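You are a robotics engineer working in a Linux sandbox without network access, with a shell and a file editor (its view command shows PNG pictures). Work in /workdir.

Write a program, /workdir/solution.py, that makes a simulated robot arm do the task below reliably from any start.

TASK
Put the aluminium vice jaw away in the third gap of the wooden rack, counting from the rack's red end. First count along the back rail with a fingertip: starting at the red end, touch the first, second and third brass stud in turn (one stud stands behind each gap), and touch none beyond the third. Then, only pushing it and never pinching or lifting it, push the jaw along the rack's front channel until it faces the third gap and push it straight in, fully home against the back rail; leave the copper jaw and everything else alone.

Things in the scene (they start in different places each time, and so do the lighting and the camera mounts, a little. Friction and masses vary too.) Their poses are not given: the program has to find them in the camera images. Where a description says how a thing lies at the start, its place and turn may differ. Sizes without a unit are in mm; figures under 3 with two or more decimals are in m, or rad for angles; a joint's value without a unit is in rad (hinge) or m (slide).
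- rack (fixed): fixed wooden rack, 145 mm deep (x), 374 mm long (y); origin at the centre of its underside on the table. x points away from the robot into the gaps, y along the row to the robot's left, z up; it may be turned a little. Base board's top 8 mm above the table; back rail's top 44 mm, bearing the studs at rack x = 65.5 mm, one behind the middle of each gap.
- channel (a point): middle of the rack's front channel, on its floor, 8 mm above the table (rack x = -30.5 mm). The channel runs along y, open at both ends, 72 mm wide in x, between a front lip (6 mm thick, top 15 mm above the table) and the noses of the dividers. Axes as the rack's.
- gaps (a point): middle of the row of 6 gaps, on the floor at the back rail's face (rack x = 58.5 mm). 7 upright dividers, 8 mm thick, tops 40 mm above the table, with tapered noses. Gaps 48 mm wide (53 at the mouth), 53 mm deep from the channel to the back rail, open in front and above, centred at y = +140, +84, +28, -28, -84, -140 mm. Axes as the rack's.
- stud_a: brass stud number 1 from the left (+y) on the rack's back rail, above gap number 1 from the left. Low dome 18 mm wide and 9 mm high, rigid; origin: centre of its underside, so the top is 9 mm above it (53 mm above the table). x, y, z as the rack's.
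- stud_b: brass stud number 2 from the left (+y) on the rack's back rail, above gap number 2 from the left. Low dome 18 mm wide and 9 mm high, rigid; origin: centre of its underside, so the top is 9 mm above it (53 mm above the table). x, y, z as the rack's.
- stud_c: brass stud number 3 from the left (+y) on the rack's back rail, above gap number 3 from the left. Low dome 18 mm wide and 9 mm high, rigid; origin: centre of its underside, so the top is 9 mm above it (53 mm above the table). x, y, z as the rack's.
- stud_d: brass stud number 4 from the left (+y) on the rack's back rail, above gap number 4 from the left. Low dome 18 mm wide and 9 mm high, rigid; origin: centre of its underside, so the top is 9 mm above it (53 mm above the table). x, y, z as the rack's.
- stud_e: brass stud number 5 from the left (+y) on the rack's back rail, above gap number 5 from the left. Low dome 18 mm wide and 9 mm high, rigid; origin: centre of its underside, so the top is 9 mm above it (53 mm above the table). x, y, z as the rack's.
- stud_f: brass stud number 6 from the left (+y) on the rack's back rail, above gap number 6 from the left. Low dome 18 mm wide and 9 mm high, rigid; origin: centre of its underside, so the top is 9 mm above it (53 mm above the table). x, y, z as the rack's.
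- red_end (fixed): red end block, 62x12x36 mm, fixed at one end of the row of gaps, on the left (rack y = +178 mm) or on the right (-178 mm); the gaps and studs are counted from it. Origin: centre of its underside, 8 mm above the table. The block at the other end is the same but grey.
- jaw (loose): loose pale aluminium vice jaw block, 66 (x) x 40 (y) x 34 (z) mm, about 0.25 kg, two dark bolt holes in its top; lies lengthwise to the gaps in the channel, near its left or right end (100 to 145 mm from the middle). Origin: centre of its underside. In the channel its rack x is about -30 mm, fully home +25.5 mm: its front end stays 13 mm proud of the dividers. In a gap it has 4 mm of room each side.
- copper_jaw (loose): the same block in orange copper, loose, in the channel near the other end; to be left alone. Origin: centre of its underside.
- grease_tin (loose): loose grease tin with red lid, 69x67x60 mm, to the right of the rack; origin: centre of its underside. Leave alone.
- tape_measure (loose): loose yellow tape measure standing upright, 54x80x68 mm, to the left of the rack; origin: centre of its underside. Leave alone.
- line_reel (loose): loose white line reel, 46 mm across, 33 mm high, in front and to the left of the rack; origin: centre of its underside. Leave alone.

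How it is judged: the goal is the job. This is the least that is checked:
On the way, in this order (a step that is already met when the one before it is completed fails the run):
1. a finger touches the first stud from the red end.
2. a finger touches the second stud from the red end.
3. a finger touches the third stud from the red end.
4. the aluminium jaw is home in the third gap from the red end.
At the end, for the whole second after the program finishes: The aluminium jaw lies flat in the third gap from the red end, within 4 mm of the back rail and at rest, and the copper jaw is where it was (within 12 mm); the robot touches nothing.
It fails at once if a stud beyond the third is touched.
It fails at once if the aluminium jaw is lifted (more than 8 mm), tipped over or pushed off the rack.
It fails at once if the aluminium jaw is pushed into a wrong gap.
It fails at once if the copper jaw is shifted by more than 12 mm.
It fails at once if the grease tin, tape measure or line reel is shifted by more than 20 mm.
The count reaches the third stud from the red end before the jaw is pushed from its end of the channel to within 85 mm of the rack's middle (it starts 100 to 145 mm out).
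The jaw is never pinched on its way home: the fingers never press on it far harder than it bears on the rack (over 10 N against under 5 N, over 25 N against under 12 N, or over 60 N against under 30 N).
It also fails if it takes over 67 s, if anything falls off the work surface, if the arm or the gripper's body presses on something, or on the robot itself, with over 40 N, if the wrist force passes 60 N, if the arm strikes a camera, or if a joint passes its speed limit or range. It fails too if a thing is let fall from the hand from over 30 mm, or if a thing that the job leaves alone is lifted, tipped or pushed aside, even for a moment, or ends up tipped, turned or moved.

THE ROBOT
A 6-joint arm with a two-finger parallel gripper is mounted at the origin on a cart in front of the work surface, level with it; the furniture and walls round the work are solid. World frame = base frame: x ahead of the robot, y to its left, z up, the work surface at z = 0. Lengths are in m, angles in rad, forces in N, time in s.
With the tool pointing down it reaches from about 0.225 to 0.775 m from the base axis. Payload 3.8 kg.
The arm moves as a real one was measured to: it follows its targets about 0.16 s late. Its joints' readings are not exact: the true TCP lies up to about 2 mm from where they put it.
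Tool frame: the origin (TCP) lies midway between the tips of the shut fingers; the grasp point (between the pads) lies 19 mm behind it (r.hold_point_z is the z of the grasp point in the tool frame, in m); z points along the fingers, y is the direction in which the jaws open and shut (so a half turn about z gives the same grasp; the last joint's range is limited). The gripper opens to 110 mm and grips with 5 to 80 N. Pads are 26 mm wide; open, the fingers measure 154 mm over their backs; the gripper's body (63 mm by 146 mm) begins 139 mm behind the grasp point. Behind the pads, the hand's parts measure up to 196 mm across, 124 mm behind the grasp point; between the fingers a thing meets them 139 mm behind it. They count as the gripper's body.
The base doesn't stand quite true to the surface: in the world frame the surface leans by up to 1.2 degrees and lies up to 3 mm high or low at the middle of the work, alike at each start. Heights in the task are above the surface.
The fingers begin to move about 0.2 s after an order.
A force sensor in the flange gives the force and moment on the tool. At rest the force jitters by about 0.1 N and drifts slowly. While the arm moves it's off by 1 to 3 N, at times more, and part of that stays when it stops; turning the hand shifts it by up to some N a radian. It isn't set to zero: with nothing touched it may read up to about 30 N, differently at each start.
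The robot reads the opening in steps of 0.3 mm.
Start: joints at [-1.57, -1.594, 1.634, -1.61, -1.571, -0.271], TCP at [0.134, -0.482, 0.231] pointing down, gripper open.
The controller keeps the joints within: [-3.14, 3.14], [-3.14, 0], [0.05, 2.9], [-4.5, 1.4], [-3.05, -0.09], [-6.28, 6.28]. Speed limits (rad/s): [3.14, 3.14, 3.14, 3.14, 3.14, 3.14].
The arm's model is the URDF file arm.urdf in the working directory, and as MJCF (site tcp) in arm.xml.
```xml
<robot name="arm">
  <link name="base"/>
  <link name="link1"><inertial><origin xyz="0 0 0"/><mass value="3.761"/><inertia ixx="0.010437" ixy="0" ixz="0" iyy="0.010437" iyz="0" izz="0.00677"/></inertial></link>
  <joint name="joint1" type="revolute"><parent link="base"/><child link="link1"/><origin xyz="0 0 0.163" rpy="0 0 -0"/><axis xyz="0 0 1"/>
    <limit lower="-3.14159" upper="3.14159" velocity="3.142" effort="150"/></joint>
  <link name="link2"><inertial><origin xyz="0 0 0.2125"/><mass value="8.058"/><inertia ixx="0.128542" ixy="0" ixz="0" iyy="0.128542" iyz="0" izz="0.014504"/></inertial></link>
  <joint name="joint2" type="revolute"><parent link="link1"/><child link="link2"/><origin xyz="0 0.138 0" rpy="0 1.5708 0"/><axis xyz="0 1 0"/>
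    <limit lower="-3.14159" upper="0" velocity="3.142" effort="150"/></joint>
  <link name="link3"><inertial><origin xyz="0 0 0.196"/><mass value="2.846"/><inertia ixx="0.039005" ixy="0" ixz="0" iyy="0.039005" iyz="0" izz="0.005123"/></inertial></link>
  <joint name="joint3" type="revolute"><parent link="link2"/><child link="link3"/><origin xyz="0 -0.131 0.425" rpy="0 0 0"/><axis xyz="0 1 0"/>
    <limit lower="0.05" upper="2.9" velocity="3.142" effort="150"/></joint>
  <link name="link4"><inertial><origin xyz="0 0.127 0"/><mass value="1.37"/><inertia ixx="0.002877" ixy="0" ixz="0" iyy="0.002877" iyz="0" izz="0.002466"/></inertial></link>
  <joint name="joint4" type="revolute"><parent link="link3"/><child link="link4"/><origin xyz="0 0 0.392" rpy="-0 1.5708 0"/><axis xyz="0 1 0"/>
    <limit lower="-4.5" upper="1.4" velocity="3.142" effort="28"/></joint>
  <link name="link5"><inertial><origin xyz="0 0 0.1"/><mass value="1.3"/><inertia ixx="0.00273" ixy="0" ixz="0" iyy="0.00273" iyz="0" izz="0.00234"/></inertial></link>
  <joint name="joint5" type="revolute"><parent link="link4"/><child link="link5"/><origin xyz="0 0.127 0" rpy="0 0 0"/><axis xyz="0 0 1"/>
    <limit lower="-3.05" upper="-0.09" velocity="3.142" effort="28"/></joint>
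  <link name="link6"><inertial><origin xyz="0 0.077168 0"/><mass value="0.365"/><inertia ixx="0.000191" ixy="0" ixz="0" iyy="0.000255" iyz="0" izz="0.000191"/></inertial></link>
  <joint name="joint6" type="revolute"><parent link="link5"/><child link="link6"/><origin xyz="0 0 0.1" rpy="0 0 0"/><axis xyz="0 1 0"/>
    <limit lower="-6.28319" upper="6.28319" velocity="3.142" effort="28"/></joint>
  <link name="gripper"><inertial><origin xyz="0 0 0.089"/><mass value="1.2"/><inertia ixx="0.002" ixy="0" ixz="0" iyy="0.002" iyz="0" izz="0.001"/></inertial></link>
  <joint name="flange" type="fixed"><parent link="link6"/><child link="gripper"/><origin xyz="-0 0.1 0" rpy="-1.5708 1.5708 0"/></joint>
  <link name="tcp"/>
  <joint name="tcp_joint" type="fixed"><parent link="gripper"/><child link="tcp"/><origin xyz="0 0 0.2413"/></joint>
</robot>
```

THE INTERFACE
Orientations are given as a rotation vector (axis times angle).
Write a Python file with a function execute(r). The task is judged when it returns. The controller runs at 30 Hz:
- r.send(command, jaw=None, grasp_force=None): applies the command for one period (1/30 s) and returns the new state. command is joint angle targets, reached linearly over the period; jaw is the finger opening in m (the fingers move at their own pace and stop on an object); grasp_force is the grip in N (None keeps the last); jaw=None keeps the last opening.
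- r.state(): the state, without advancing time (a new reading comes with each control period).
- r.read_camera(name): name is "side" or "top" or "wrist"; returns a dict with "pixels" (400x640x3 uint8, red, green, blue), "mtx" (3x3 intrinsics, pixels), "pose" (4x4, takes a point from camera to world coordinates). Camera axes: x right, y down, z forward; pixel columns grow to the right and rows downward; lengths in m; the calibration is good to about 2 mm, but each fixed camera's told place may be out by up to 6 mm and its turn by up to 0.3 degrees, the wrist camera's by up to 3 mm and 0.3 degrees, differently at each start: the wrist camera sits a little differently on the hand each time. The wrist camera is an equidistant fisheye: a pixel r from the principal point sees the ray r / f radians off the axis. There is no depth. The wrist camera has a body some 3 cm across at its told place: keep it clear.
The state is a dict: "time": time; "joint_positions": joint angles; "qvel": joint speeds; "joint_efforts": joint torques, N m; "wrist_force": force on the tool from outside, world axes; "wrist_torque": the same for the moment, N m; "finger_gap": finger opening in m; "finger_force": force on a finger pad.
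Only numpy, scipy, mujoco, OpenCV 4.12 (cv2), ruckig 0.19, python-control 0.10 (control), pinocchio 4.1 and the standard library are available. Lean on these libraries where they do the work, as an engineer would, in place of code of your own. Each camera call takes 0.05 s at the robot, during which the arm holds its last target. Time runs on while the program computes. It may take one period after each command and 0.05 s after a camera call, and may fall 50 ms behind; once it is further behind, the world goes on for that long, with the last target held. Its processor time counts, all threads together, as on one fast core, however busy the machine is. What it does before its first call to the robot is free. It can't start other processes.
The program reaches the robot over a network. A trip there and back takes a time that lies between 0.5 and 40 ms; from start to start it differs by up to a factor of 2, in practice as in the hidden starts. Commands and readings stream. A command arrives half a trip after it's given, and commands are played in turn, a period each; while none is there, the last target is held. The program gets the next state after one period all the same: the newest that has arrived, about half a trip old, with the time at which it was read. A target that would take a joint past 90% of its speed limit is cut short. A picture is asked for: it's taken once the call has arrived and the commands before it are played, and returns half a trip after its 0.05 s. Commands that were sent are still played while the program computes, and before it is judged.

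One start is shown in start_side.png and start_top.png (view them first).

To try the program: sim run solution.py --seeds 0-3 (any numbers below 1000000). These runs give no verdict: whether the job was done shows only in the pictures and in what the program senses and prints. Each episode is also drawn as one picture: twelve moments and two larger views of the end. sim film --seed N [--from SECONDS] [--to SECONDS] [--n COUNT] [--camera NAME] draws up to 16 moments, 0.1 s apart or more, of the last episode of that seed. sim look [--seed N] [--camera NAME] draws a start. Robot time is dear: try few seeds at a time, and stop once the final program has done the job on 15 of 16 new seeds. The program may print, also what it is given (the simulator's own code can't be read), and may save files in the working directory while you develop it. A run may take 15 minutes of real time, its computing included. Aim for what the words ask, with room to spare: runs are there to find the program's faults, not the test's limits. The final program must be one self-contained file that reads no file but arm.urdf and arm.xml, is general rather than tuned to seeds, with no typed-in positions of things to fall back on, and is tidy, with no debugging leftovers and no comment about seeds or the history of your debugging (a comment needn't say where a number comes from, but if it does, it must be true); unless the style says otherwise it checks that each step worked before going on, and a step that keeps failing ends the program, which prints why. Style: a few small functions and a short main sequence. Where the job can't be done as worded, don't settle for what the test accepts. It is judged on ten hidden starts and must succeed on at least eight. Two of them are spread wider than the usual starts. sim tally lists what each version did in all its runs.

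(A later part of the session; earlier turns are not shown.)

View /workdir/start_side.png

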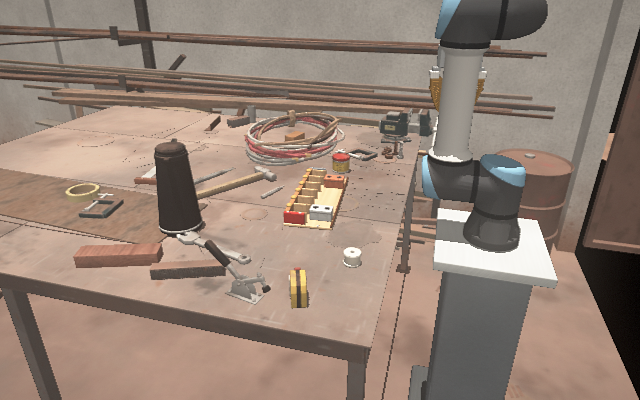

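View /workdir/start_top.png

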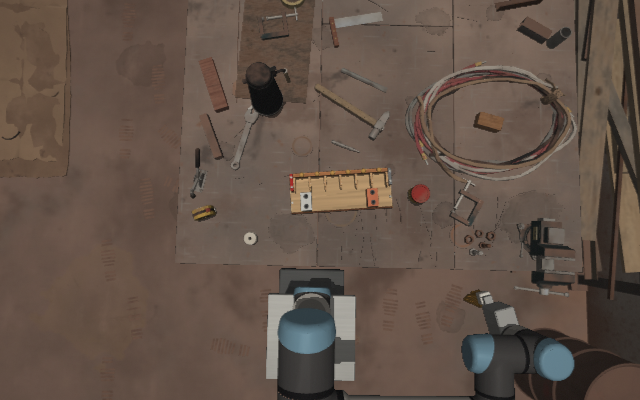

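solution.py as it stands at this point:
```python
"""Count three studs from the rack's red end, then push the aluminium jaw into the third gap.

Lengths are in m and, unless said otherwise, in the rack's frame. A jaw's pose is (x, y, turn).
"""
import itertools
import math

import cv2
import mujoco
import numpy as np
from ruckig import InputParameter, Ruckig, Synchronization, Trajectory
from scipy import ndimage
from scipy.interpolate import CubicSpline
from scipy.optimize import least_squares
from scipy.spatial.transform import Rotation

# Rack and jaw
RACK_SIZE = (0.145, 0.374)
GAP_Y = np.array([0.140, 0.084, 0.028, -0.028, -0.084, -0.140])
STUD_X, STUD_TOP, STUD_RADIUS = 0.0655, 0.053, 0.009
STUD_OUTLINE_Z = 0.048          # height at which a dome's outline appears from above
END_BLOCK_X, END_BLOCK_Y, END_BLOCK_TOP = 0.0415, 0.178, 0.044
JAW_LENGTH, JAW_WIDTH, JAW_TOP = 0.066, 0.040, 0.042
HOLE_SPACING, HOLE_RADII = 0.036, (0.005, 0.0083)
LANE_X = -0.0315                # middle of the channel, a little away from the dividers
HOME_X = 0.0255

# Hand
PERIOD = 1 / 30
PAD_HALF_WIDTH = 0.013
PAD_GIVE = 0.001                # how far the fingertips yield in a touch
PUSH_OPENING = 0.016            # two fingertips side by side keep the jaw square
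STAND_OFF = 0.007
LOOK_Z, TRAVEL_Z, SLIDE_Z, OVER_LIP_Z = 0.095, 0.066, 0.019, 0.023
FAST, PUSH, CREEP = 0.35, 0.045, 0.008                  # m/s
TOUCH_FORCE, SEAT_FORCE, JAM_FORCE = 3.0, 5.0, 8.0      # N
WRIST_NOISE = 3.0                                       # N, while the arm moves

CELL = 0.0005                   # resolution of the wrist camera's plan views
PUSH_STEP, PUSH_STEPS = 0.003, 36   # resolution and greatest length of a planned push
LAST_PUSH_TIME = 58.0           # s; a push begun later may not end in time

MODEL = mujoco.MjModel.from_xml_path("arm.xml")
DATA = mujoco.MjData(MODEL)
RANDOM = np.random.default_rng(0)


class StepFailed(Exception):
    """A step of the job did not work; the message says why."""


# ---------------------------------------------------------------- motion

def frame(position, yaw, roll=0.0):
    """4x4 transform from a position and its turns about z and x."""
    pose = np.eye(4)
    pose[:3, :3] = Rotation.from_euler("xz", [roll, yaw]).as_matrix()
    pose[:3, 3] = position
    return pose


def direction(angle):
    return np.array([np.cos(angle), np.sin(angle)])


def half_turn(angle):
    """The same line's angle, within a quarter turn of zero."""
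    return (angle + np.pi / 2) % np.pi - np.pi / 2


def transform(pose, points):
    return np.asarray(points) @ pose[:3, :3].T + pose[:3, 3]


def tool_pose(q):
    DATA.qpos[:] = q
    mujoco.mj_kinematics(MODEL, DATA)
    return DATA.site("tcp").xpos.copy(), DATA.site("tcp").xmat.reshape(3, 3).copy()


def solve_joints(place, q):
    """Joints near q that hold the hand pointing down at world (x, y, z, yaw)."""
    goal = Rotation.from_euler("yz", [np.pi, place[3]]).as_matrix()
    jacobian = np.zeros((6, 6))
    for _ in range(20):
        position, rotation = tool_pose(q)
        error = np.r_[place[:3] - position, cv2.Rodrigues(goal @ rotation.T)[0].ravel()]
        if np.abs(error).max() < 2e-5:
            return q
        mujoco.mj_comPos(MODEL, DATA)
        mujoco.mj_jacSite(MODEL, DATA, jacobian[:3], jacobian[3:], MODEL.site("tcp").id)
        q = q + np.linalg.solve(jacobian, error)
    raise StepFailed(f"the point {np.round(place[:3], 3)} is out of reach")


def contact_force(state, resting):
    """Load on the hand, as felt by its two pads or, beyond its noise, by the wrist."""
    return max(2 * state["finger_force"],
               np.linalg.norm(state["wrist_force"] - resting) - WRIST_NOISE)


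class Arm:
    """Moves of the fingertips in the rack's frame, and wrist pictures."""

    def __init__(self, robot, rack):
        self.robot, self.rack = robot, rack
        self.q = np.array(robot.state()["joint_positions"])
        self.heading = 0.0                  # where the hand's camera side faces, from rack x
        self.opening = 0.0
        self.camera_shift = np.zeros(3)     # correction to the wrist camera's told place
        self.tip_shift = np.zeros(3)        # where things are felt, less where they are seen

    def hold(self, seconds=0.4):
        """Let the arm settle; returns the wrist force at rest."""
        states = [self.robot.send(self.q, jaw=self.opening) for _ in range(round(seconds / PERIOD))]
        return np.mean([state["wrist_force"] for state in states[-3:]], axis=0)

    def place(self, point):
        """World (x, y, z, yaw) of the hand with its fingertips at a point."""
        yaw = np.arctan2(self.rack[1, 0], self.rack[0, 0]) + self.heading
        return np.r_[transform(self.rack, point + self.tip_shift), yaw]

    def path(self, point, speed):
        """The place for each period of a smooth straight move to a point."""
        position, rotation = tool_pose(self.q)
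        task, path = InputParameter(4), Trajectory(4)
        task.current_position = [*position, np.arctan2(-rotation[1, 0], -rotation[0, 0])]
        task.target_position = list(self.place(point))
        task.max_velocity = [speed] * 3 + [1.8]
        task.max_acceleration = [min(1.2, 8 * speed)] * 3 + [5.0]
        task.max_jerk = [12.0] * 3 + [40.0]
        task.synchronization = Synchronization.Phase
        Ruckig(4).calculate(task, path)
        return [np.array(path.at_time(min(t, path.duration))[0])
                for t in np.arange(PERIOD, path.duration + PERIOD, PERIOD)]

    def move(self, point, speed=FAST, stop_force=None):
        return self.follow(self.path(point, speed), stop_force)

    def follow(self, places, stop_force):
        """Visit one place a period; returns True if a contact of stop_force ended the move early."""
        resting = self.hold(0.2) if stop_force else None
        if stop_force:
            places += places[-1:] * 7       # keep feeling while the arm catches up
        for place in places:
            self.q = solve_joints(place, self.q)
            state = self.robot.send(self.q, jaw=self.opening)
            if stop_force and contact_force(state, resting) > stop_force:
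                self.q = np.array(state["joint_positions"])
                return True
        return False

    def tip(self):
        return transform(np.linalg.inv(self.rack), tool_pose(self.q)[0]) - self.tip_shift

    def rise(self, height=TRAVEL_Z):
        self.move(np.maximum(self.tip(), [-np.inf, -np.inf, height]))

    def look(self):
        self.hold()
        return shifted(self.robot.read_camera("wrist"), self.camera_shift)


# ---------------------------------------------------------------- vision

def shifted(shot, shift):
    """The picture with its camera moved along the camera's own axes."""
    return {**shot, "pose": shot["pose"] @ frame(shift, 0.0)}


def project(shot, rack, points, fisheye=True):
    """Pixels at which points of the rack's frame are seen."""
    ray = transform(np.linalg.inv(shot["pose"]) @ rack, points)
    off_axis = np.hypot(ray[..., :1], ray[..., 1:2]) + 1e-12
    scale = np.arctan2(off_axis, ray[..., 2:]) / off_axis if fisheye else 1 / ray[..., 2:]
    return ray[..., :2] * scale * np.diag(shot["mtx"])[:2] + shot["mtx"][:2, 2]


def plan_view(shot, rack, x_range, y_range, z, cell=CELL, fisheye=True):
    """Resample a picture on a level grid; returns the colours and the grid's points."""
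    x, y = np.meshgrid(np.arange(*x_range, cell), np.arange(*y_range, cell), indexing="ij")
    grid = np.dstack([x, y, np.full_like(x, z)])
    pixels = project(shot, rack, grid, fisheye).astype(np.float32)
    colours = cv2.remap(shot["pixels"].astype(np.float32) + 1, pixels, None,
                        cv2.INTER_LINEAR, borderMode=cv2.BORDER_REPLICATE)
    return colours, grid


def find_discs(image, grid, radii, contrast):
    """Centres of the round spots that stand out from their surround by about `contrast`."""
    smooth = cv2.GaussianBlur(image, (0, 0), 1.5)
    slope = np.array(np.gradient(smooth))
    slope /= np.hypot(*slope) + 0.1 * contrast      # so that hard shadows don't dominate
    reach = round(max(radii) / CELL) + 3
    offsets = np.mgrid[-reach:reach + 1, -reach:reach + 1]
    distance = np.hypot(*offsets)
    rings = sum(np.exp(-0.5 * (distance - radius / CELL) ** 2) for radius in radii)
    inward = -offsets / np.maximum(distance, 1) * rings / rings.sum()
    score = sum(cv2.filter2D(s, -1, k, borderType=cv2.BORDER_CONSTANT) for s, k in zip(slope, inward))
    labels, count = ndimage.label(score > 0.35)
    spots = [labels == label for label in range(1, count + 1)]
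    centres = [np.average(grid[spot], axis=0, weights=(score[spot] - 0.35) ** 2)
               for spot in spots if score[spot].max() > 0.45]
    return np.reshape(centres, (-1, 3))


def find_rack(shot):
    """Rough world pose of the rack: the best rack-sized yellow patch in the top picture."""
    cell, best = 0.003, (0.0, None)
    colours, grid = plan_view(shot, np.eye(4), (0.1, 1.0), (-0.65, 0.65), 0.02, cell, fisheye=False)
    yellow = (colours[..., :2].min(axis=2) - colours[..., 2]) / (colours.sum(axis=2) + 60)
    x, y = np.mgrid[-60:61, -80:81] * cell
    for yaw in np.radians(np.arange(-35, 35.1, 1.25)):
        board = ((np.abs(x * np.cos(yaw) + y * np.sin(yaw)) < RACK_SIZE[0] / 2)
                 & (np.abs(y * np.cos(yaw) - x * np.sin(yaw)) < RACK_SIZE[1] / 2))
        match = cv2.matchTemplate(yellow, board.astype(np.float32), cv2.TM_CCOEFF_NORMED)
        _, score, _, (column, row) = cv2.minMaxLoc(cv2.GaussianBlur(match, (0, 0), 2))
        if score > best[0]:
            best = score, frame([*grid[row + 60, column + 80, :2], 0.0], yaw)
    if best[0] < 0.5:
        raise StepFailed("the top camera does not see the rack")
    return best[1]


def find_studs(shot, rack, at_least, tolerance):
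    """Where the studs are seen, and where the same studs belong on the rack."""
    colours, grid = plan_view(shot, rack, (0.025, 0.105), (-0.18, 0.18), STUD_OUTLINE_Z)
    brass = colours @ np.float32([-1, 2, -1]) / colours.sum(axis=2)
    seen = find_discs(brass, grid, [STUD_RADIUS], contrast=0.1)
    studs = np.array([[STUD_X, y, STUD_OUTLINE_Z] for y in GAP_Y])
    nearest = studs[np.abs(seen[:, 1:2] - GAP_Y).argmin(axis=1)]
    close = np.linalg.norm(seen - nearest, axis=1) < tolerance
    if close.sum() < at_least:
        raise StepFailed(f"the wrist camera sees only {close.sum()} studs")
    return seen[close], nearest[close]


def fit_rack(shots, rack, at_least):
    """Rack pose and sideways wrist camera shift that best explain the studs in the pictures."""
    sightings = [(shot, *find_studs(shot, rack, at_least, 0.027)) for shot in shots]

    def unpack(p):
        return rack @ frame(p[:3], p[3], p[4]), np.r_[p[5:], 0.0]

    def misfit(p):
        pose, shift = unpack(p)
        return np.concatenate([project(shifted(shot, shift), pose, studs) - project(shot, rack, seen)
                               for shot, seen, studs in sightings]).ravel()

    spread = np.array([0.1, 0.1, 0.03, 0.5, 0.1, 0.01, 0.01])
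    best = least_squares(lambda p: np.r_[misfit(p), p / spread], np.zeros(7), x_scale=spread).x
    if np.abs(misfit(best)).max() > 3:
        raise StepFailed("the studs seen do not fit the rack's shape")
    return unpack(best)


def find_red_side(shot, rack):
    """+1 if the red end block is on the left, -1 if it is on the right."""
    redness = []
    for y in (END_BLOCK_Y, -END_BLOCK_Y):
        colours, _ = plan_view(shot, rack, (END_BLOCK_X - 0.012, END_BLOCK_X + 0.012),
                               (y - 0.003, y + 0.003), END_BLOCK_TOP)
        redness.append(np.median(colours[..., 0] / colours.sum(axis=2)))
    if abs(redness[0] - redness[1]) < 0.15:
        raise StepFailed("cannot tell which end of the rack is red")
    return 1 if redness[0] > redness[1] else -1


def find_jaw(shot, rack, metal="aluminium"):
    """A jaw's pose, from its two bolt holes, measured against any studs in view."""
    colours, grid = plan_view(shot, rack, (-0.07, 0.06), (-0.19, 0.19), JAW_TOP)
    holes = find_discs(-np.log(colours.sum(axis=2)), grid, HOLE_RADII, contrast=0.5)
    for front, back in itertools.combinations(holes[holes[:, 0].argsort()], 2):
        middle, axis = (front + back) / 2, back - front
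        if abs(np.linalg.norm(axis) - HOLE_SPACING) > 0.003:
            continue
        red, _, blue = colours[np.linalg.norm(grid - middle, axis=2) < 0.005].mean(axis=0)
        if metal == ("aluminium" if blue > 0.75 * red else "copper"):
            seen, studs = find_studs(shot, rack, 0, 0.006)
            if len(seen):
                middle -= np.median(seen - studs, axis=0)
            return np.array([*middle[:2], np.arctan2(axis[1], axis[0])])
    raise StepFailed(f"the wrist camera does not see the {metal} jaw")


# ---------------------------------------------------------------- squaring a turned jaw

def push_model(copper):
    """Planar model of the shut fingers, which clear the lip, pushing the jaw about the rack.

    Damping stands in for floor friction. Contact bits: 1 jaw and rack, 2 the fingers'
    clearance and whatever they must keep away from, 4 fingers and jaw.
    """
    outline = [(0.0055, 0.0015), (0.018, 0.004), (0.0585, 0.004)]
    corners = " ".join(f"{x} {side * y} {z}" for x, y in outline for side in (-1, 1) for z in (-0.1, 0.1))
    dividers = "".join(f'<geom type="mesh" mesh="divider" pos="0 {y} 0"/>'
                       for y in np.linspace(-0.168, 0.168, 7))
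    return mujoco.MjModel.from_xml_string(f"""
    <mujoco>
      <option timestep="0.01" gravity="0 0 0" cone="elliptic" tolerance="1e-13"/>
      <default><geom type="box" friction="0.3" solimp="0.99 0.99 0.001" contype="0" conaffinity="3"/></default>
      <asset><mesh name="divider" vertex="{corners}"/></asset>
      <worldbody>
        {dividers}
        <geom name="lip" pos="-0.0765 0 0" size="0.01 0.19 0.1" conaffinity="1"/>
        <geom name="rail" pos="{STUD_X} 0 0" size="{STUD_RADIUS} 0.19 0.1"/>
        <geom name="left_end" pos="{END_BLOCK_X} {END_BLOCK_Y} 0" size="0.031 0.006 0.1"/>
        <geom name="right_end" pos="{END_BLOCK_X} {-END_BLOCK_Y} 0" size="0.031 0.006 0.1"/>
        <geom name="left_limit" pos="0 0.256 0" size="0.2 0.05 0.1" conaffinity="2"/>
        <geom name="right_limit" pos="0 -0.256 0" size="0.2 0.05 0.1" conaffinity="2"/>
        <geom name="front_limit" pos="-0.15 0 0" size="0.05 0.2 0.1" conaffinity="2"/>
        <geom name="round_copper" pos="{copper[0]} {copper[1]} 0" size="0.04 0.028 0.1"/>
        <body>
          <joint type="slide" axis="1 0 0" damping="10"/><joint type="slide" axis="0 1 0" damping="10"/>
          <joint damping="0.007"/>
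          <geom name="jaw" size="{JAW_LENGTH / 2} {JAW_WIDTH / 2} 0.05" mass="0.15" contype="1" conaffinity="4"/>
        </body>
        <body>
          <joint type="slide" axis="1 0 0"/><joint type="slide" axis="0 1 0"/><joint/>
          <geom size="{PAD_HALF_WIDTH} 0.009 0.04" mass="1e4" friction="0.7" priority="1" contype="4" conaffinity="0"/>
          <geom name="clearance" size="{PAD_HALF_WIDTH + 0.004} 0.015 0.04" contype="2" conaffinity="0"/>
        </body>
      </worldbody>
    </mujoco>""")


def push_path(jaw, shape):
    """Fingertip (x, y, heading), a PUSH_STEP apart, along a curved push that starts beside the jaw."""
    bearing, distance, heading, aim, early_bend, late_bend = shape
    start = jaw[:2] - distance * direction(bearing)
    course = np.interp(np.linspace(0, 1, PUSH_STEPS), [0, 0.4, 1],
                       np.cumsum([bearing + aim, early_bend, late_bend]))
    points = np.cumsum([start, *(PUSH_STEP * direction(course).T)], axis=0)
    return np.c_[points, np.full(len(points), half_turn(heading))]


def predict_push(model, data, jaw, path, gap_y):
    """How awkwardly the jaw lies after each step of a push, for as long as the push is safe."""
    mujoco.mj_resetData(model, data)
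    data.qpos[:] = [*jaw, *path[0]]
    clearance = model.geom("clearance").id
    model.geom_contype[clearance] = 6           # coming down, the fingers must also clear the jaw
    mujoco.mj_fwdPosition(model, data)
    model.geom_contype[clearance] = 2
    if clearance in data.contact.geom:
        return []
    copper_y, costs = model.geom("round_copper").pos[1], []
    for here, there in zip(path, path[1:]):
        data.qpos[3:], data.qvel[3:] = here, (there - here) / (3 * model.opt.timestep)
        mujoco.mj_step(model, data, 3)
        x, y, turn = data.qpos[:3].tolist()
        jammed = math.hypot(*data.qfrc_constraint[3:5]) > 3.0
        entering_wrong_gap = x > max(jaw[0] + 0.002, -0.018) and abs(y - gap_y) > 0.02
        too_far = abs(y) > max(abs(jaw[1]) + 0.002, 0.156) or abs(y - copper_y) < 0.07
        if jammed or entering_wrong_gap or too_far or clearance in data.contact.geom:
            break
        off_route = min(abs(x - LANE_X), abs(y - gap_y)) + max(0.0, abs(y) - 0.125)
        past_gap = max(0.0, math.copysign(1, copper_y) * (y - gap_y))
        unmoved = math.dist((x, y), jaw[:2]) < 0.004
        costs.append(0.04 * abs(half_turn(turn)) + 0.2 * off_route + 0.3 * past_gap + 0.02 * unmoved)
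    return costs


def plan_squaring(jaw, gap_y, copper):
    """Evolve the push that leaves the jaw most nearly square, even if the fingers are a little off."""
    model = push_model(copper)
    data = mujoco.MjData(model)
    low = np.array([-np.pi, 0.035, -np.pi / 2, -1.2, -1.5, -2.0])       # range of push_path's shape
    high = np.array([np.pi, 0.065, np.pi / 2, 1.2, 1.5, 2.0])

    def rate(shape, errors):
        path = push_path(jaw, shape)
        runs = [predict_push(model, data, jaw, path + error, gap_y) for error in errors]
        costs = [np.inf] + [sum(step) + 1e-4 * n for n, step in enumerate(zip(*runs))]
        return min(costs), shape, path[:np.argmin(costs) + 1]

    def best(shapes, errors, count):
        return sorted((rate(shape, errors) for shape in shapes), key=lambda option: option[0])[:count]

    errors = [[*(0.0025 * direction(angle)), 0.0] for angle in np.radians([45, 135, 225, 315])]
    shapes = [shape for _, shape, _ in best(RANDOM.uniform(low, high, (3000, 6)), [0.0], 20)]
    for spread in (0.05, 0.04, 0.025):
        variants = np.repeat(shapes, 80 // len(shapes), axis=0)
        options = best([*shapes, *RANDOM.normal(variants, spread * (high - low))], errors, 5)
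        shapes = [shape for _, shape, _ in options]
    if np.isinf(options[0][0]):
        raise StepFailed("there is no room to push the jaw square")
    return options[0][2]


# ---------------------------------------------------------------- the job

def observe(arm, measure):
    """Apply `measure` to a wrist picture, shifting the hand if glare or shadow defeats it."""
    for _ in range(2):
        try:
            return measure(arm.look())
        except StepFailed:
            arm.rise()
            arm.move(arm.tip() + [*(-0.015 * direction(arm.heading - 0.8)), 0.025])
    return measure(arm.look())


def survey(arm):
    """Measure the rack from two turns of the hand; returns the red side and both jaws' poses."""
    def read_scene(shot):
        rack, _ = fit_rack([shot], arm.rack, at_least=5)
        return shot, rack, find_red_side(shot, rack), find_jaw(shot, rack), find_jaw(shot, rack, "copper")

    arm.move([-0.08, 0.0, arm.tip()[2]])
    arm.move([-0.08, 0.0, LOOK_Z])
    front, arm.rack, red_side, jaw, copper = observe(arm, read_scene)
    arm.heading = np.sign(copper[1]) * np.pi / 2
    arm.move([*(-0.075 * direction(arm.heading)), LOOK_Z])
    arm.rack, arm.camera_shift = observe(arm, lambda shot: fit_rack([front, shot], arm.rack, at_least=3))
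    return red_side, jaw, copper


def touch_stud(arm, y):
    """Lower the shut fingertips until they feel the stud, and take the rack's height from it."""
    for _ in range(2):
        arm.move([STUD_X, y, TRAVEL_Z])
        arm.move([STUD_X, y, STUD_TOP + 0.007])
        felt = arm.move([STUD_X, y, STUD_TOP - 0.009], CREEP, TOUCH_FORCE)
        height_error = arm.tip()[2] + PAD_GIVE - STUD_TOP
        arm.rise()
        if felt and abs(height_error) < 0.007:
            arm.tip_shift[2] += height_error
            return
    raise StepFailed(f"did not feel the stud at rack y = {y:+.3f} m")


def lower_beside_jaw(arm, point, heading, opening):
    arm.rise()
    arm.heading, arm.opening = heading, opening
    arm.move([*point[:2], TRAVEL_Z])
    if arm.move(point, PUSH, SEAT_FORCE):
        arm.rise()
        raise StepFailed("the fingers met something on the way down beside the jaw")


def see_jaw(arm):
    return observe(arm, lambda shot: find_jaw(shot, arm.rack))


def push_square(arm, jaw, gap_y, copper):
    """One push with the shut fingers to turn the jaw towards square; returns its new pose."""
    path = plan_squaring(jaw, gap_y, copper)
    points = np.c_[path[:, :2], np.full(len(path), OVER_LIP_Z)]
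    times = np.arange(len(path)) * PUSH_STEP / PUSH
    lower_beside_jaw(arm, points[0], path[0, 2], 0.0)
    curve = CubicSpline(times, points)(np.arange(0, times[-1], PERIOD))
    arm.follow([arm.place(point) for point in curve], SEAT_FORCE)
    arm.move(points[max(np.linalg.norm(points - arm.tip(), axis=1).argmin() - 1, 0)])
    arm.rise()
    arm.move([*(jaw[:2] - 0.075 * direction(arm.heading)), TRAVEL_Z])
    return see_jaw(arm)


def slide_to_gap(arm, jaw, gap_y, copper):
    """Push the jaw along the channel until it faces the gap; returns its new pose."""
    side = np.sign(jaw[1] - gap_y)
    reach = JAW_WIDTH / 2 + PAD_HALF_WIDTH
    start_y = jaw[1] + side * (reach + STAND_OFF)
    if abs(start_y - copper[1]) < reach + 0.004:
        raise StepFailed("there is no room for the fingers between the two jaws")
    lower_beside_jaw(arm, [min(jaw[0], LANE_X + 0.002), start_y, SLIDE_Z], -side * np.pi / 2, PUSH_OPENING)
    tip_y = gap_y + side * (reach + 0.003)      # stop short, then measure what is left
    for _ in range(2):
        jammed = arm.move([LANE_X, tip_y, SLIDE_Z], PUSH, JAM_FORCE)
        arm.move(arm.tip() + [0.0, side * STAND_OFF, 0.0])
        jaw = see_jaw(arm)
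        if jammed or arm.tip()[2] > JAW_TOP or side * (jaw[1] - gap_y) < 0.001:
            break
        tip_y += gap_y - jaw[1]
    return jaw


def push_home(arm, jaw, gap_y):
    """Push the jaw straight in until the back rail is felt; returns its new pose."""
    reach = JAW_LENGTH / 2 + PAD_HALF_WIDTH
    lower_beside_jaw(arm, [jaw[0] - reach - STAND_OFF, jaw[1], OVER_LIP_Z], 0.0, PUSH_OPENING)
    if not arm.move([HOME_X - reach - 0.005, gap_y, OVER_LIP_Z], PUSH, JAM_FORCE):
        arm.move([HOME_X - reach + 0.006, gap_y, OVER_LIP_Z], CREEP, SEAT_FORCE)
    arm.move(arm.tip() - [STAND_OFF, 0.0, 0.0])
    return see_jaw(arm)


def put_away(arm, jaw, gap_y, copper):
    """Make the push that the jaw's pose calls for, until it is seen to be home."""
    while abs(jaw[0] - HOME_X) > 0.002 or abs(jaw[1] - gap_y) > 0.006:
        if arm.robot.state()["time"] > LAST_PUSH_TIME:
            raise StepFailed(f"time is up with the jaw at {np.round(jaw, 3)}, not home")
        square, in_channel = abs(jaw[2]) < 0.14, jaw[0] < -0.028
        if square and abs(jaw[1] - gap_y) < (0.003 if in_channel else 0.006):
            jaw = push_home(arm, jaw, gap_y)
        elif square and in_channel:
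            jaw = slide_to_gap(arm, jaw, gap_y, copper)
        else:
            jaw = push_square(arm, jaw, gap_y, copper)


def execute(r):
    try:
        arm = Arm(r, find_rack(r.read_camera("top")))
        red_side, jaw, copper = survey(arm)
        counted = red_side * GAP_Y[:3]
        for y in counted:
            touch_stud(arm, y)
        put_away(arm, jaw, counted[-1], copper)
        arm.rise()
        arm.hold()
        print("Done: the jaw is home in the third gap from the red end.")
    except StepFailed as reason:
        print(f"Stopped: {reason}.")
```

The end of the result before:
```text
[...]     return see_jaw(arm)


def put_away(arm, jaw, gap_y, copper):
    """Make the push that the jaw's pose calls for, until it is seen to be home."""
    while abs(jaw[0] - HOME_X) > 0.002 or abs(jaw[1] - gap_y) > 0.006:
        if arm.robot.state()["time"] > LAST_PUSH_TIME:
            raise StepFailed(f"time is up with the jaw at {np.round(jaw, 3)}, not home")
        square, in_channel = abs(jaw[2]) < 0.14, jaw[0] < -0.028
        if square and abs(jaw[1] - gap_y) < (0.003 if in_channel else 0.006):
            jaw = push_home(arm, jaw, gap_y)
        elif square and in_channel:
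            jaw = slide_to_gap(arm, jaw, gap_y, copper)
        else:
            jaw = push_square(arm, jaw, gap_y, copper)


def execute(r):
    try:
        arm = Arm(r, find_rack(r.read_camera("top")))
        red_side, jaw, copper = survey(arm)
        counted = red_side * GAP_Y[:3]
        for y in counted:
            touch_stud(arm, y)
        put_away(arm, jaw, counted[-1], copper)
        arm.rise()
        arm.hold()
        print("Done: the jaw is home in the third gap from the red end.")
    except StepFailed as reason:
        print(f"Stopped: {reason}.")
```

```bash
cd /workdir; cp solution.py dev/tune_src.py; python - <<'E'
s=open('dev/tune_src.py').read()
a=s.index("        off_route =");b=s.index("    return costs")
s=s[:a]+'''        off_route = min(abs(x - LANE_X), abs(y - gap_y))
        past_gap = max(0.0, math.copysign(1, copper_y) * (y - gap_y))
        cornered = max(0.0, abs(y - JAW_LENGTH / 2 * math.sin(half_turn(turn))) - Y0)
        unmoved = math.dist((x, y), jaw[:2]) < 0.004
        costs.append(0.04 * abs(half_turn(turn)) + WX * off_route + 0.3 * past_gap
                     + WC * cornered + 0.02 * unmoved)
'''+s[b:]
open('dev/tune_src.py','w').write(s)
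E
cat > dev/tune.py <<'E'
import sys;exec(open('dev/tune_src.py').read());exec(sys.argv[1])
from multiprocessing import Pool
def trial(k):
    g=np.random.default_rng(k);gy=g.choice([-.028,.028]);cu=np.array([-.03,-g.uniform(.1,.145),0]);m=push_model(cu);d=mujoco.MjData(m);c=m.geom('clearance').id
    m.geom_contype[c]=0;m.geom_friction[:,0]=g.uniform(.25,.45);m.geom_friction[c-1,0]=g.uniform(.6,1);m.dof_damping[2]=g.uniform(.0055,.009)
    while 1:
        j=g.uniform([-.045,.03,-1.57],[-.01,.145,1.57]);d.qpos[:]=[*j,1,1,0];mujoco.mj_forward(m,d)
        if d.ncon==0 and abs(j[2])>.14:break
    log=[j]
    for n in range(7):
        if abs(j[2])<.14 and(j[0]<-.028 or abs(j[1]-gy)<.006) or n==6:break
        try:P=plan_squaring(j+g.normal(0,[.0004,.0004,.008]),gy,cu)+g.normal(0,[.0007,.0007,.005])
        except StepFailed:n=7;break
        mujoco.mj_resetData(m,d);d.qpos[:3]=j
        for h,t in zip(P,P[1:]):
            d.qpos[3:]=h;d.qvel[3:]=(t-h)/.03;mujoco.mj_step(m,d,3)
            if np.hypot(*d.qfrc_constraint[3:5])>6:break
        j=np.array([*d.qpos[:2],half_turn(d.qpos[2])]);log.append(j)
    return n,gy,[(l*[1e3,1e3,57.3]).round().astype(int).tolist() for l in log]
R=Pool(4).map(trial,range(96));print(sys.argv[1],np.bincount([r[0] for r in R]))
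for r in R:
    if r[0]>4 and len(sys.argv)>2:print(*r)
E
for p in "WX=.2;WC=0;Y0=.13" "WX=.2;WC=.5;Y0=.13" "WX=.5;WC=.5;Y0=.13" "WX=.5;WC=1;Y0=.14" "WX=.9;WC=.6;Y0=.135" "WX=.5;WC=.3;Y0=.11"; do python dev/tune.py "$p"; done;python dev/tune.py "WX=.6;WC=.7;Y0=.135" v
```

```text
WX=.2;WC=0;Y0=.13 [ 0 31 50  8  0  1  6]
WX=.2;WC=.5;Y0=.13 [ 0 35 38 14  4  0  5]
WX=.5;WC=.5;Y0=.13 [ 0 37 40 14  1  1  3]
WX=.5;WC=1;Y0=.14 [ 0 35 45  8  3  0  5]
WX=.9;WC=.6;Y0=.135 [ 0 33 48  6  3  2  4]
WX=.5;WC=.3;Y0=.11 [ 0 31 56  4  1  2  2]
WX=.6;WC=.7;Y0=.135 [ 0 38 37 10  6  1  4]
6 0.028 [[-13, 143, -38], [-12, 151, -27], [-11, 149, -21], [-10, 148, -17], [-9, 147, -13], [-9, 147, -9], [-11, 152, -21]]
6 -0.028 [[-21, 144, -52], [-19, 151, -40], [-17, 155, -33], [-17, 157, -29], [-16, 154, -24], [-15, 152, -18], [-27, 151, -16]]
6 0.028 [[-24, 142, 77], [-29, 154, 56], [-26, 149, 65], [-29, 155, 57], [-27, 148, 66], [-31, 153, 56], [-28, 147, 64]]
5 -0.028 [[-26, 141, 88], [-31, 155, 61], [-27, 148, 64], [-27, 153, 34], [-23, 141, 13], [-31, 141, 4]]
6 0.028 [[-17, 140, -66], [-32, 139, -70], [-19, 142, -29], [-21, 153, -18], [-28, 153, -15], [-20, 143, 4], [-24, 136, 1]]
```

```bash
cd /workdir; sed 's/WX \*/0.5 */; s/WC \*/0.3 */; s/- Y0)/- 0.11)/' dev/tune_src.py > solution.py; python - <<'E'
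s=open('solution.py').read()
s=s.replace('''for as long as the push is safe."""''','''for as long as the push is safe.

    Awkward is: turned, off its route, past the gap, or cornered with its front end so near the
    rack's end that the fingers cannot get behind it.
    """''')
open('solution.py','w').write(s)
E
python -m pyflakes solution.py; sim run solution.py --seeds 113; sim run solution.py --seeds 1000-1003 | tee dev/f1
cat > dev/ends.py <<'E'
import sys,re,cv2,numpy as np
T=[]
for p,s in re.findall(r'picture: (\S+_(\d+).png)',sys.stdin.read()):
    v=cv2.resize(cv2.imread(p)[780:990,100:500],None,fx=1.8,fy=1.8,interpolation=cv2.INTER_CUBIC);cv2.putText(v,s,(5,25),0,.8,(255,255,255),2);T.append(v)
if len(T)%2:T.append(v*0)
cv2.imwrite('m.png',np.vstack([np.hstack(T[i:i+2]) for i in range(0,len(T),2)]))
E
(cat dev/f1; echo picture: $(ls -t pics/film_*_113.png|head -1)) | python dev/ends.py
```

View /workdir/m.png

```text
seed 113: ran (59.53 s, 3.4 s of it while the program computed)
  peaks (forces smoothed over 0.04 s; joint_speed as a share of its limit): {'wrist_N': 9.27, 'joint_speed': 0.68}
  printed:
    Done: the jaw is home in the third gap from the red end.
seed 113 drawn, picture: /workdir/pics/film_20_113.png
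1 run
seed 1000: ran (32.07 s, 0.12 s of it while the program computed)
  peaks (forces smoothed over 0.04 s; joint_speed as a share of its limit): {'wrist_N': 8.69, 'joint_speed': 0.63}
  printed:
    Done: the jaw is home in the third gap from the red end.
seed 1001: ran (30.27 s, 0.15 s of it while the program computed)
  peaks (forces smoothed over 0.04 s; joint_speed as a share of its limit): {'wrist_N': 8.06, 'joint_speed': 0.58}
  printed:
    Done: the jaw is home in the third gap from the red end.
seed 1002: ran (32.32 s, 0.12 s of it while the program computed)
  peaks (forces smoothed over 0.04 s; joint_speed as a share of its limit): {'wrist_N': 8.8, 'joint_speed': 0.6}
  printed:
    Done: the jaw is home in the third gap from the red end.
seed 1003: ran (31.52 s, 0.18 s of it while the program computed)
  peaks (forces smoothed over 0.04 s; joint_speed as a share of its limit): {'wrist_N': 8.73, 'joint_speed': 0.65}
  printed:
    Done: the jaw is home in the third gap from the red end.
seed 1000 drawn, picture: /workdir/pics/film_24_1000.png
seed 1001 drawn, picture: /workdir/pics/film_24_1001.png
seed 1002 drawn, picture: /workdir/pics/film_24_1002.png
seed 1003 drawn, picture: /workdir/pics/film_24_1003.png
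4 run
```

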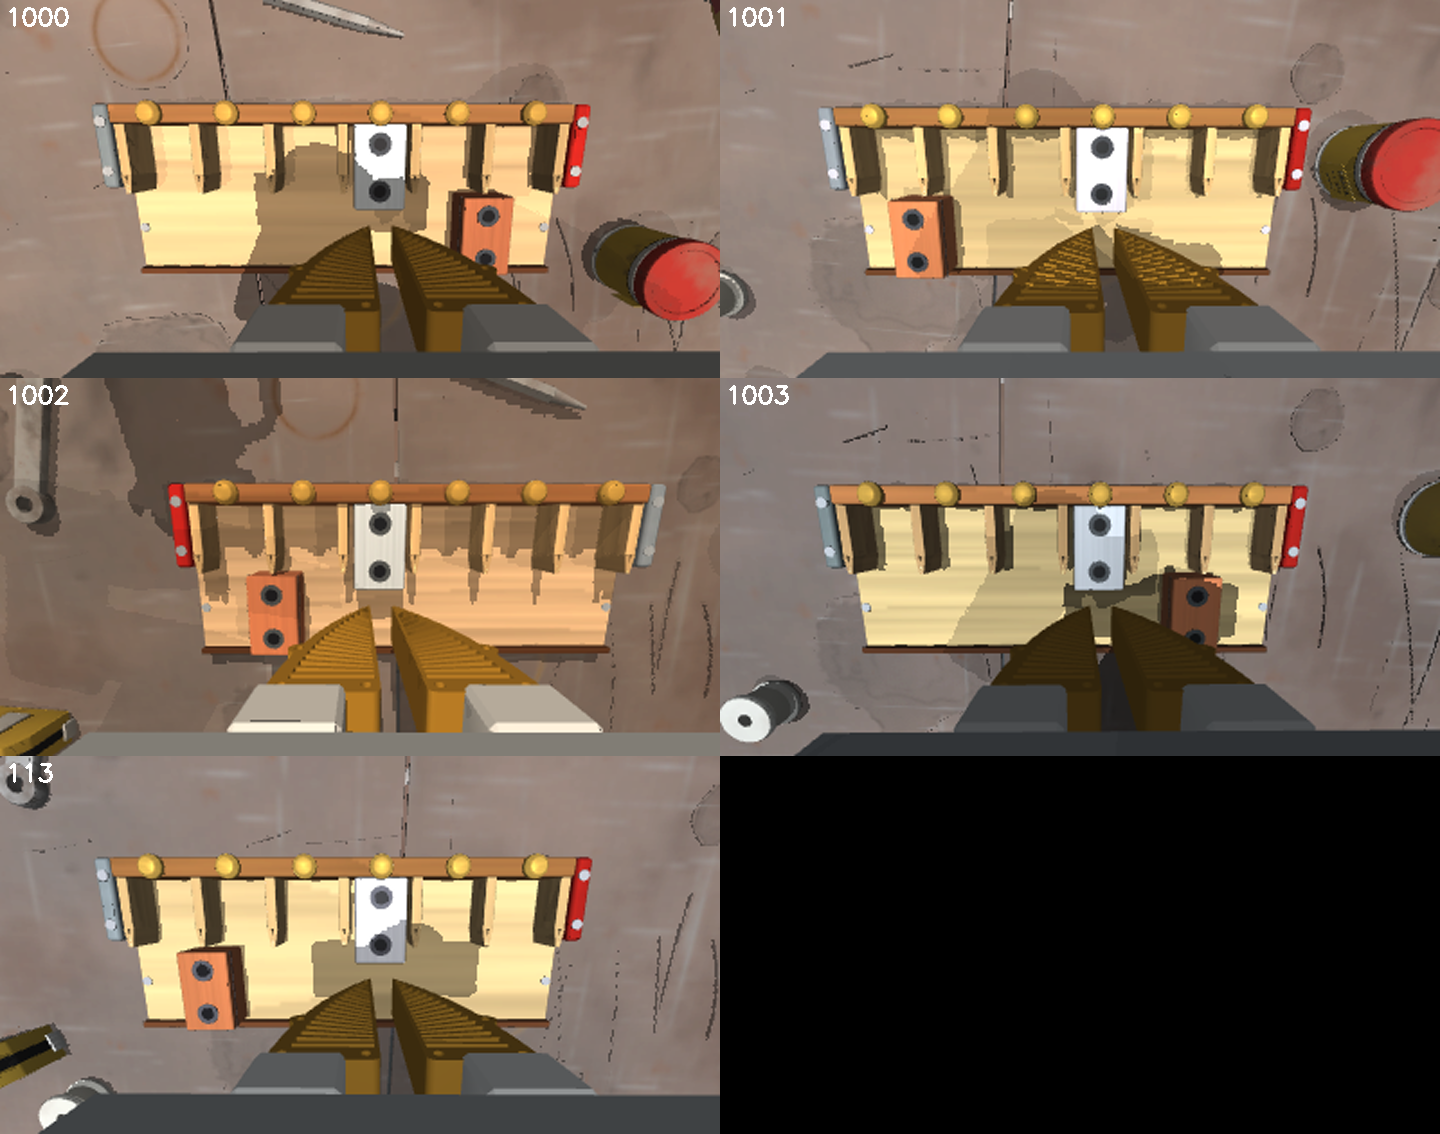

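```bash
cd /workdir; (sim run solution.py --seeds 1004-1007; sim run solution.py --seeds 71; sim run solution.py --seeds 157) | tee dev/f2 | grep -v drawn; python dev/ends.py < dev/f2
```

View /workdir/m.png

```text
seed 1004: ran (29.86 s, 0.19 s of it while the program computed)
  peaks (forces smoothed over 0.04 s; joint_speed as a share of its limit): {'wrist_N': 8.65, 'joint_speed': 0.64}
  printed:
    Done: the jaw is home in the third gap from the red end.
seed 1005: ran (32.15 s, 0.17 s of it while the program computed)
  peaks (forces smoothed over 0.04 s; joint_speed as a share of its limit): {'wrist_N': 7.42, 'joint_speed': 0.6}
  printed:
    Done: the jaw is home in the third gap from the red end.
seed 1006: ran (32.0 s, 0.18 s of it while the program computed)
  peaks (forces smoothed over 0.04 s; joint_speed as a share of its limit): {'wrist_N': 8.95, 'joint_speed': 0.65}
  printed:
    Done: the jaw is home in the third gap from the red end.
seed 1007: ran (30.69 s, 0.19 s of it while the program computed)
  peaks (forces smoothed over 0.04 s; joint_speed as a share of its limit): {'wrist_N': 7.51, 'joint_speed': 0.64}
  printed:
    Done: the jaw is home in the third gap from the red end.
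4 run
seed 71: ran (38.62 s, 1.5 s of it while the program computed)
  peaks (forces smoothed over 0.04 s; joint_speed as a share of its limit): {'wrist_N': 8.08, 'joint_speed': 0.64}
  printed:
    Done: the jaw is home in the third gap from the red end.
1 run
seed 157: ran (45.25 s, 2.01 s of it while the program computed)
  peaks (forces smoothed over 0.04 s; joint_speed as a share of its limit): {'wrist_N': 9.4, 'joint_speed': 0.64}
  printed:
    Done: the jaw is home in the third gap from the red end.
1 run
```

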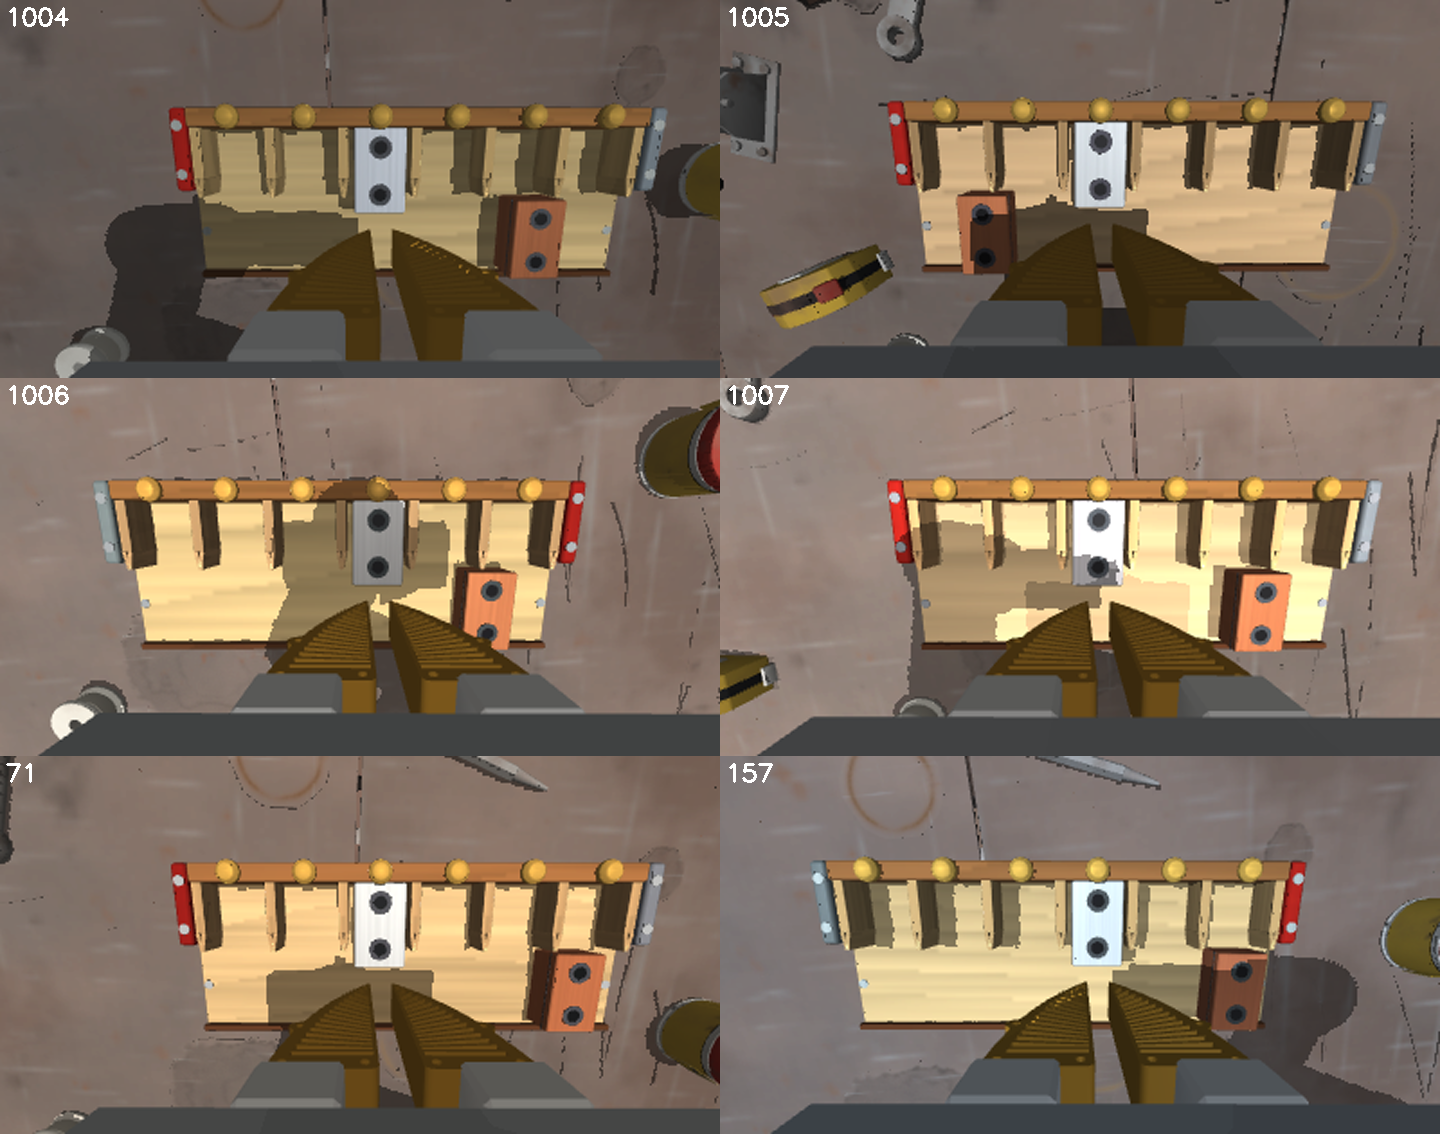

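```bash
cd /workdir; sim run solution.py --seeds 1008-1013 | tee dev/f3 | grep -v drawn; python dev/ends.py < dev/f3; sim tally; wc -l solution.py; sed -n 1,50p solution.py
```

View /workdir/m.png

```text
seed 1008: ran (30.07 s, 0.17 s of it while the program computed)
  peaks (forces smoothed over 0.04 s; joint_speed as a share of its limit): {'wrist_N': 7.6, 'joint_speed': 0.64}
  printed:
    Done: the jaw is home in the third gap from the red end.
seed 1009: ran (31.89 s, 0.17 s of it while the program computed)
  peaks (forces smoothed over 0.04 s; joint_speed as a share of its limit): {'wrist_N': 8.62, 'joint_speed': 0.6}
  printed:
    Done: the jaw is home in the third gap from the red end.
seed 1010: ran (32.34 s, 0.14 s of it while the program computed)
  peaks (forces smoothed over 0.04 s; joint_speed as a share of its limit): {'wrist_N': 8.58, 'joint_speed': 0.61}
  printed:
    Done: the jaw is home in the third gap from the red end.
seed 1011: ran (29.5 s, 0.14 s of it while the program computed)
  peaks (forces smoothed over 0.04 s; joint_speed as a share of its limit): {'wrist_N': 7.88, 'joint_speed': 0.62}
  printed:
    Done: the jaw is home in the third gap from the red end.
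seed 1012: ran (30.57 s, 0.15 s of it while the program computed)
  peaks (forces smoothed over 0.04 s; joint_speed as a share of its limit): {'wrist_N': 7.58, 'joint_speed': 0.64}
  printed:
    Done: the jaw is home in the third gap from the red end.
seed 1013: ran (30.75 s, 0.2 s of it while the program computed)
  peaks (forces smoothed over 0.04 s; joint_speed as a share of its limit): {'wrist_N': 8.41, 'joint_speed': 0.61}
  printed:
    Done: the jaw is home in the third gap from the red end.
6 run
version 1, dev/p0.py: 1 runs, on seeds 0; peak wrist force 0 N, highest fall 0 mm, largest shift of a thing to be left alone 0 mm
version 2, dev/p1.py: 1 runs, on seeds 0; peak wrist force 1 N, highest fall 0 mm, largest shift of a thing to be left alone 0 mm
version 3, dev/p1.py: 1 runs, on seeds 0; peak wrist force 1 N, highest fall 0 mm, largest shift of a thing to be left alone 0 mm
version 4, dev/run.py: 1 runs, on seeds 0; peak wrist force 10 N, highest fall 0 mm, largest shift of a thing to be left alone 0 mm
version 5, dev/run.py: 4 runs, on seeds 1-4; peak wrist force 13 N, highest fall 0 mm, largest shift of a thing to be left alone 0 mm
version 6, dev/run.py: 3 runs, on seeds 4,9,17; peak wrist force 7 N, highest fall 0 mm, largest shift of a thing to be left alone 0 mm
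version 7, dev/run.py: 1 runs, on seeds 4; peak wrist force 28 N, highest fall 0 mm, largest shift of a thing to be left alone 0 mm
version 8, dev/run.py: 5 runs, on seeds 4,9,17,113,117; peak wrist force 10 N, highest fall 0 mm, largest shift of a thing to be left alone 0 mm
version 9, dev/run.py: 2 runs, on seeds 17,113; peak wrist force 9 N, highest fall 0 mm, largest shift of a thing to be left alone 0 mm
version 10, solution.py as it stands: 17 runs, on seeds 71,113,157,1000-1013; peak wrist force 9 N, highest fall 0 mm, largest shift of a thing to be left alone 0 mm
521 solution.py
"""Count three studs from the rack's red end, then push the aluminium jaw into the third gap.

Lengths are in m and, unless said otherwise, in the rack's frame. A jaw's pose is (x, y, turn).
"""
import itertools
import math

import cv2
import mujoco
import numpy as np
from ruckig import InputParameter, Ruckig, Synchronization, Trajectory
from scipy import ndimage
from scipy.interpolate import CubicSpline
from scipy.optimize import least_squares
from scipy.spatial.transform import Rotation

# Rack and jaw
RACK_SIZE = (0.145, 0.374)
GAP_Y = np.array([0.140, 0.084, 0.028, -0.028, -0.084, -0.140])
STUD_X, STUD_TOP, STUD_RADIUS = 0.0655, 0.053, 0.009
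STUD_OUTLINE_Z = 0.048          # height at which a dome's outline appears from above
END_BLOCK_X, END_BLOCK_Y, END_BLOCK_TOP = 0.0415, 0.178, 0.044
JAW_LENGTH, JAW_WIDTH, JAW_TOP = 0.066, 0.040, 0.042
HOLE_SPACING, HOLE_RADII = 0.036, (0.005, 0.0083)
LANE_X = -0.0315                # middle of the channel, a little away from the dividers
HOME_X = 0.0255

# Hand
PERIOD = 1 / 30
PAD_HALF_WIDTH = 0.013
PAD_GIVE = 0.001                # how far the fingertips yield in a touch
PUSH_OPENING = 0.016            # two fingertips side by side keep the jaw square
STAND_OFF = 0.007
LOOK_Z, TRAVEL_Z, SLIDE_Z, OVER_LIP_Z = 0.095, 0.066, 0.019, 0.023
FAST, PUSH, CREEP = 0.35, 0.045, 0.008                  # m/s
TOUCH_FORCE, SEAT_FORCE, JAM_FORCE = 3.0, 5.0, 8.0      # N
WRIST_NOISE = 3.0                                       # N, while the arm moves

CELL = 0.0005                   # resolution of the wrist camera's plan views
PUSH_STEP, PUSH_STEPS = 0.003, 36   # resolution and greatest length of a planned push
LAST_PUSH_TIME = 58.0           # s; a push begun later may not end in time

MODEL = mujoco.MjModel.from_xml_path("arm.xml")
DATA = mujoco.MjData(MODEL)
RANDOM = np.random.default_rng(0)


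class StepFailed(Exception):
    """A step of the job did not work; the message says why."""
```

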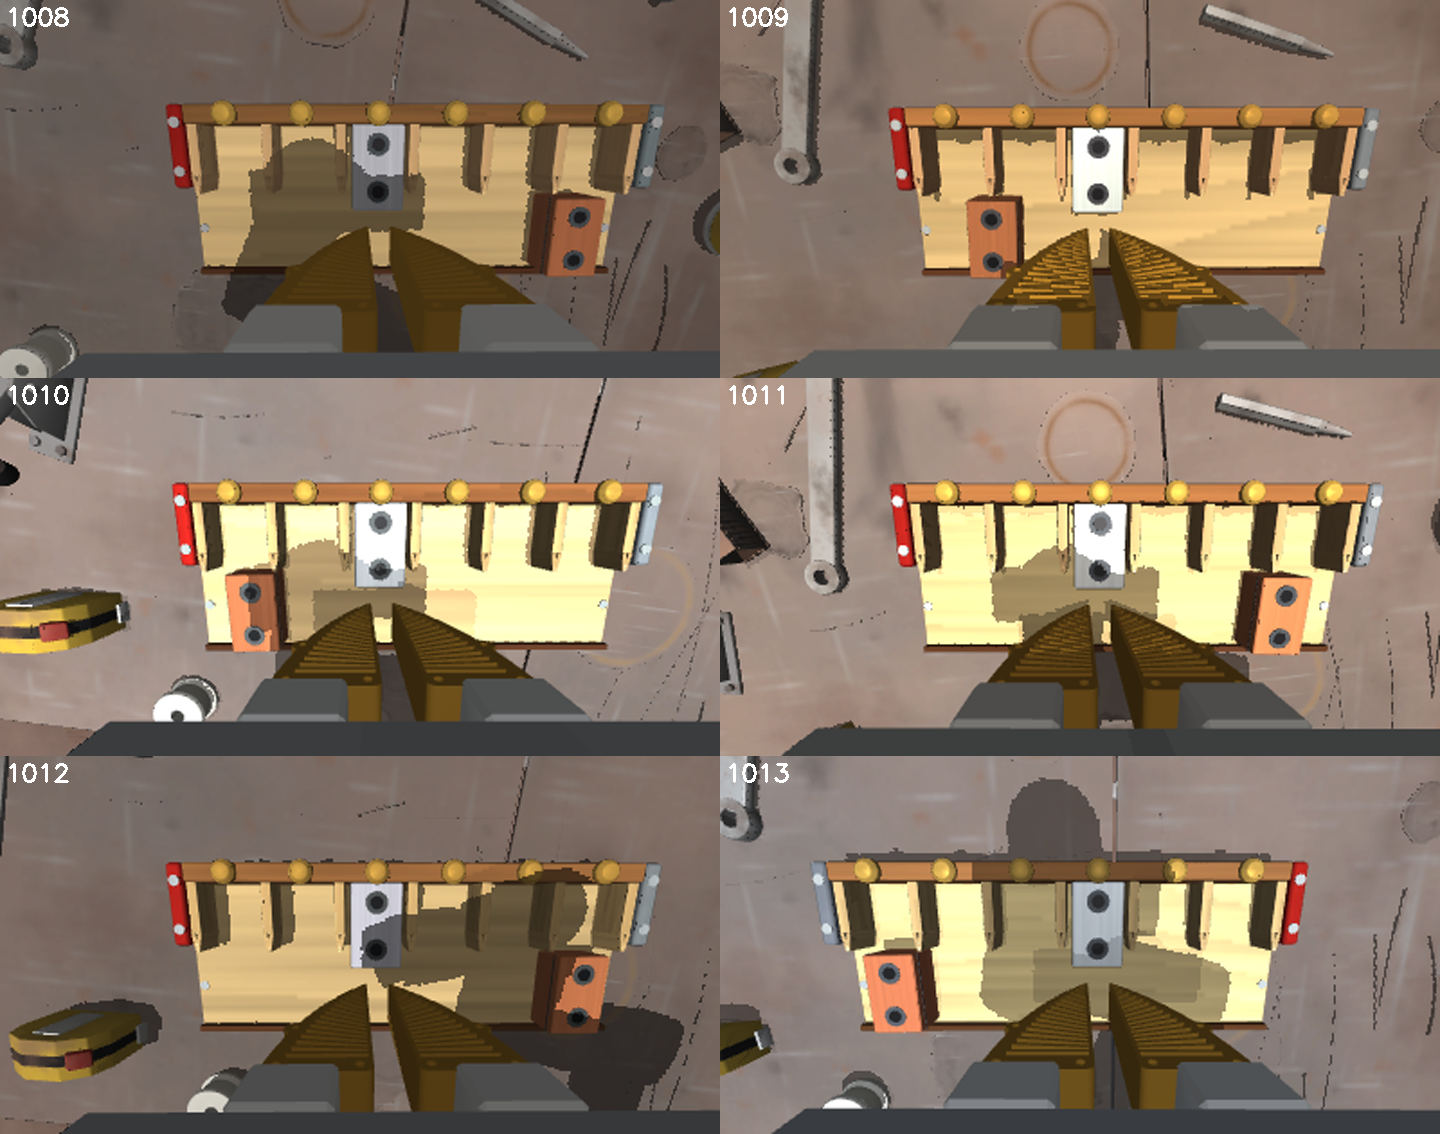

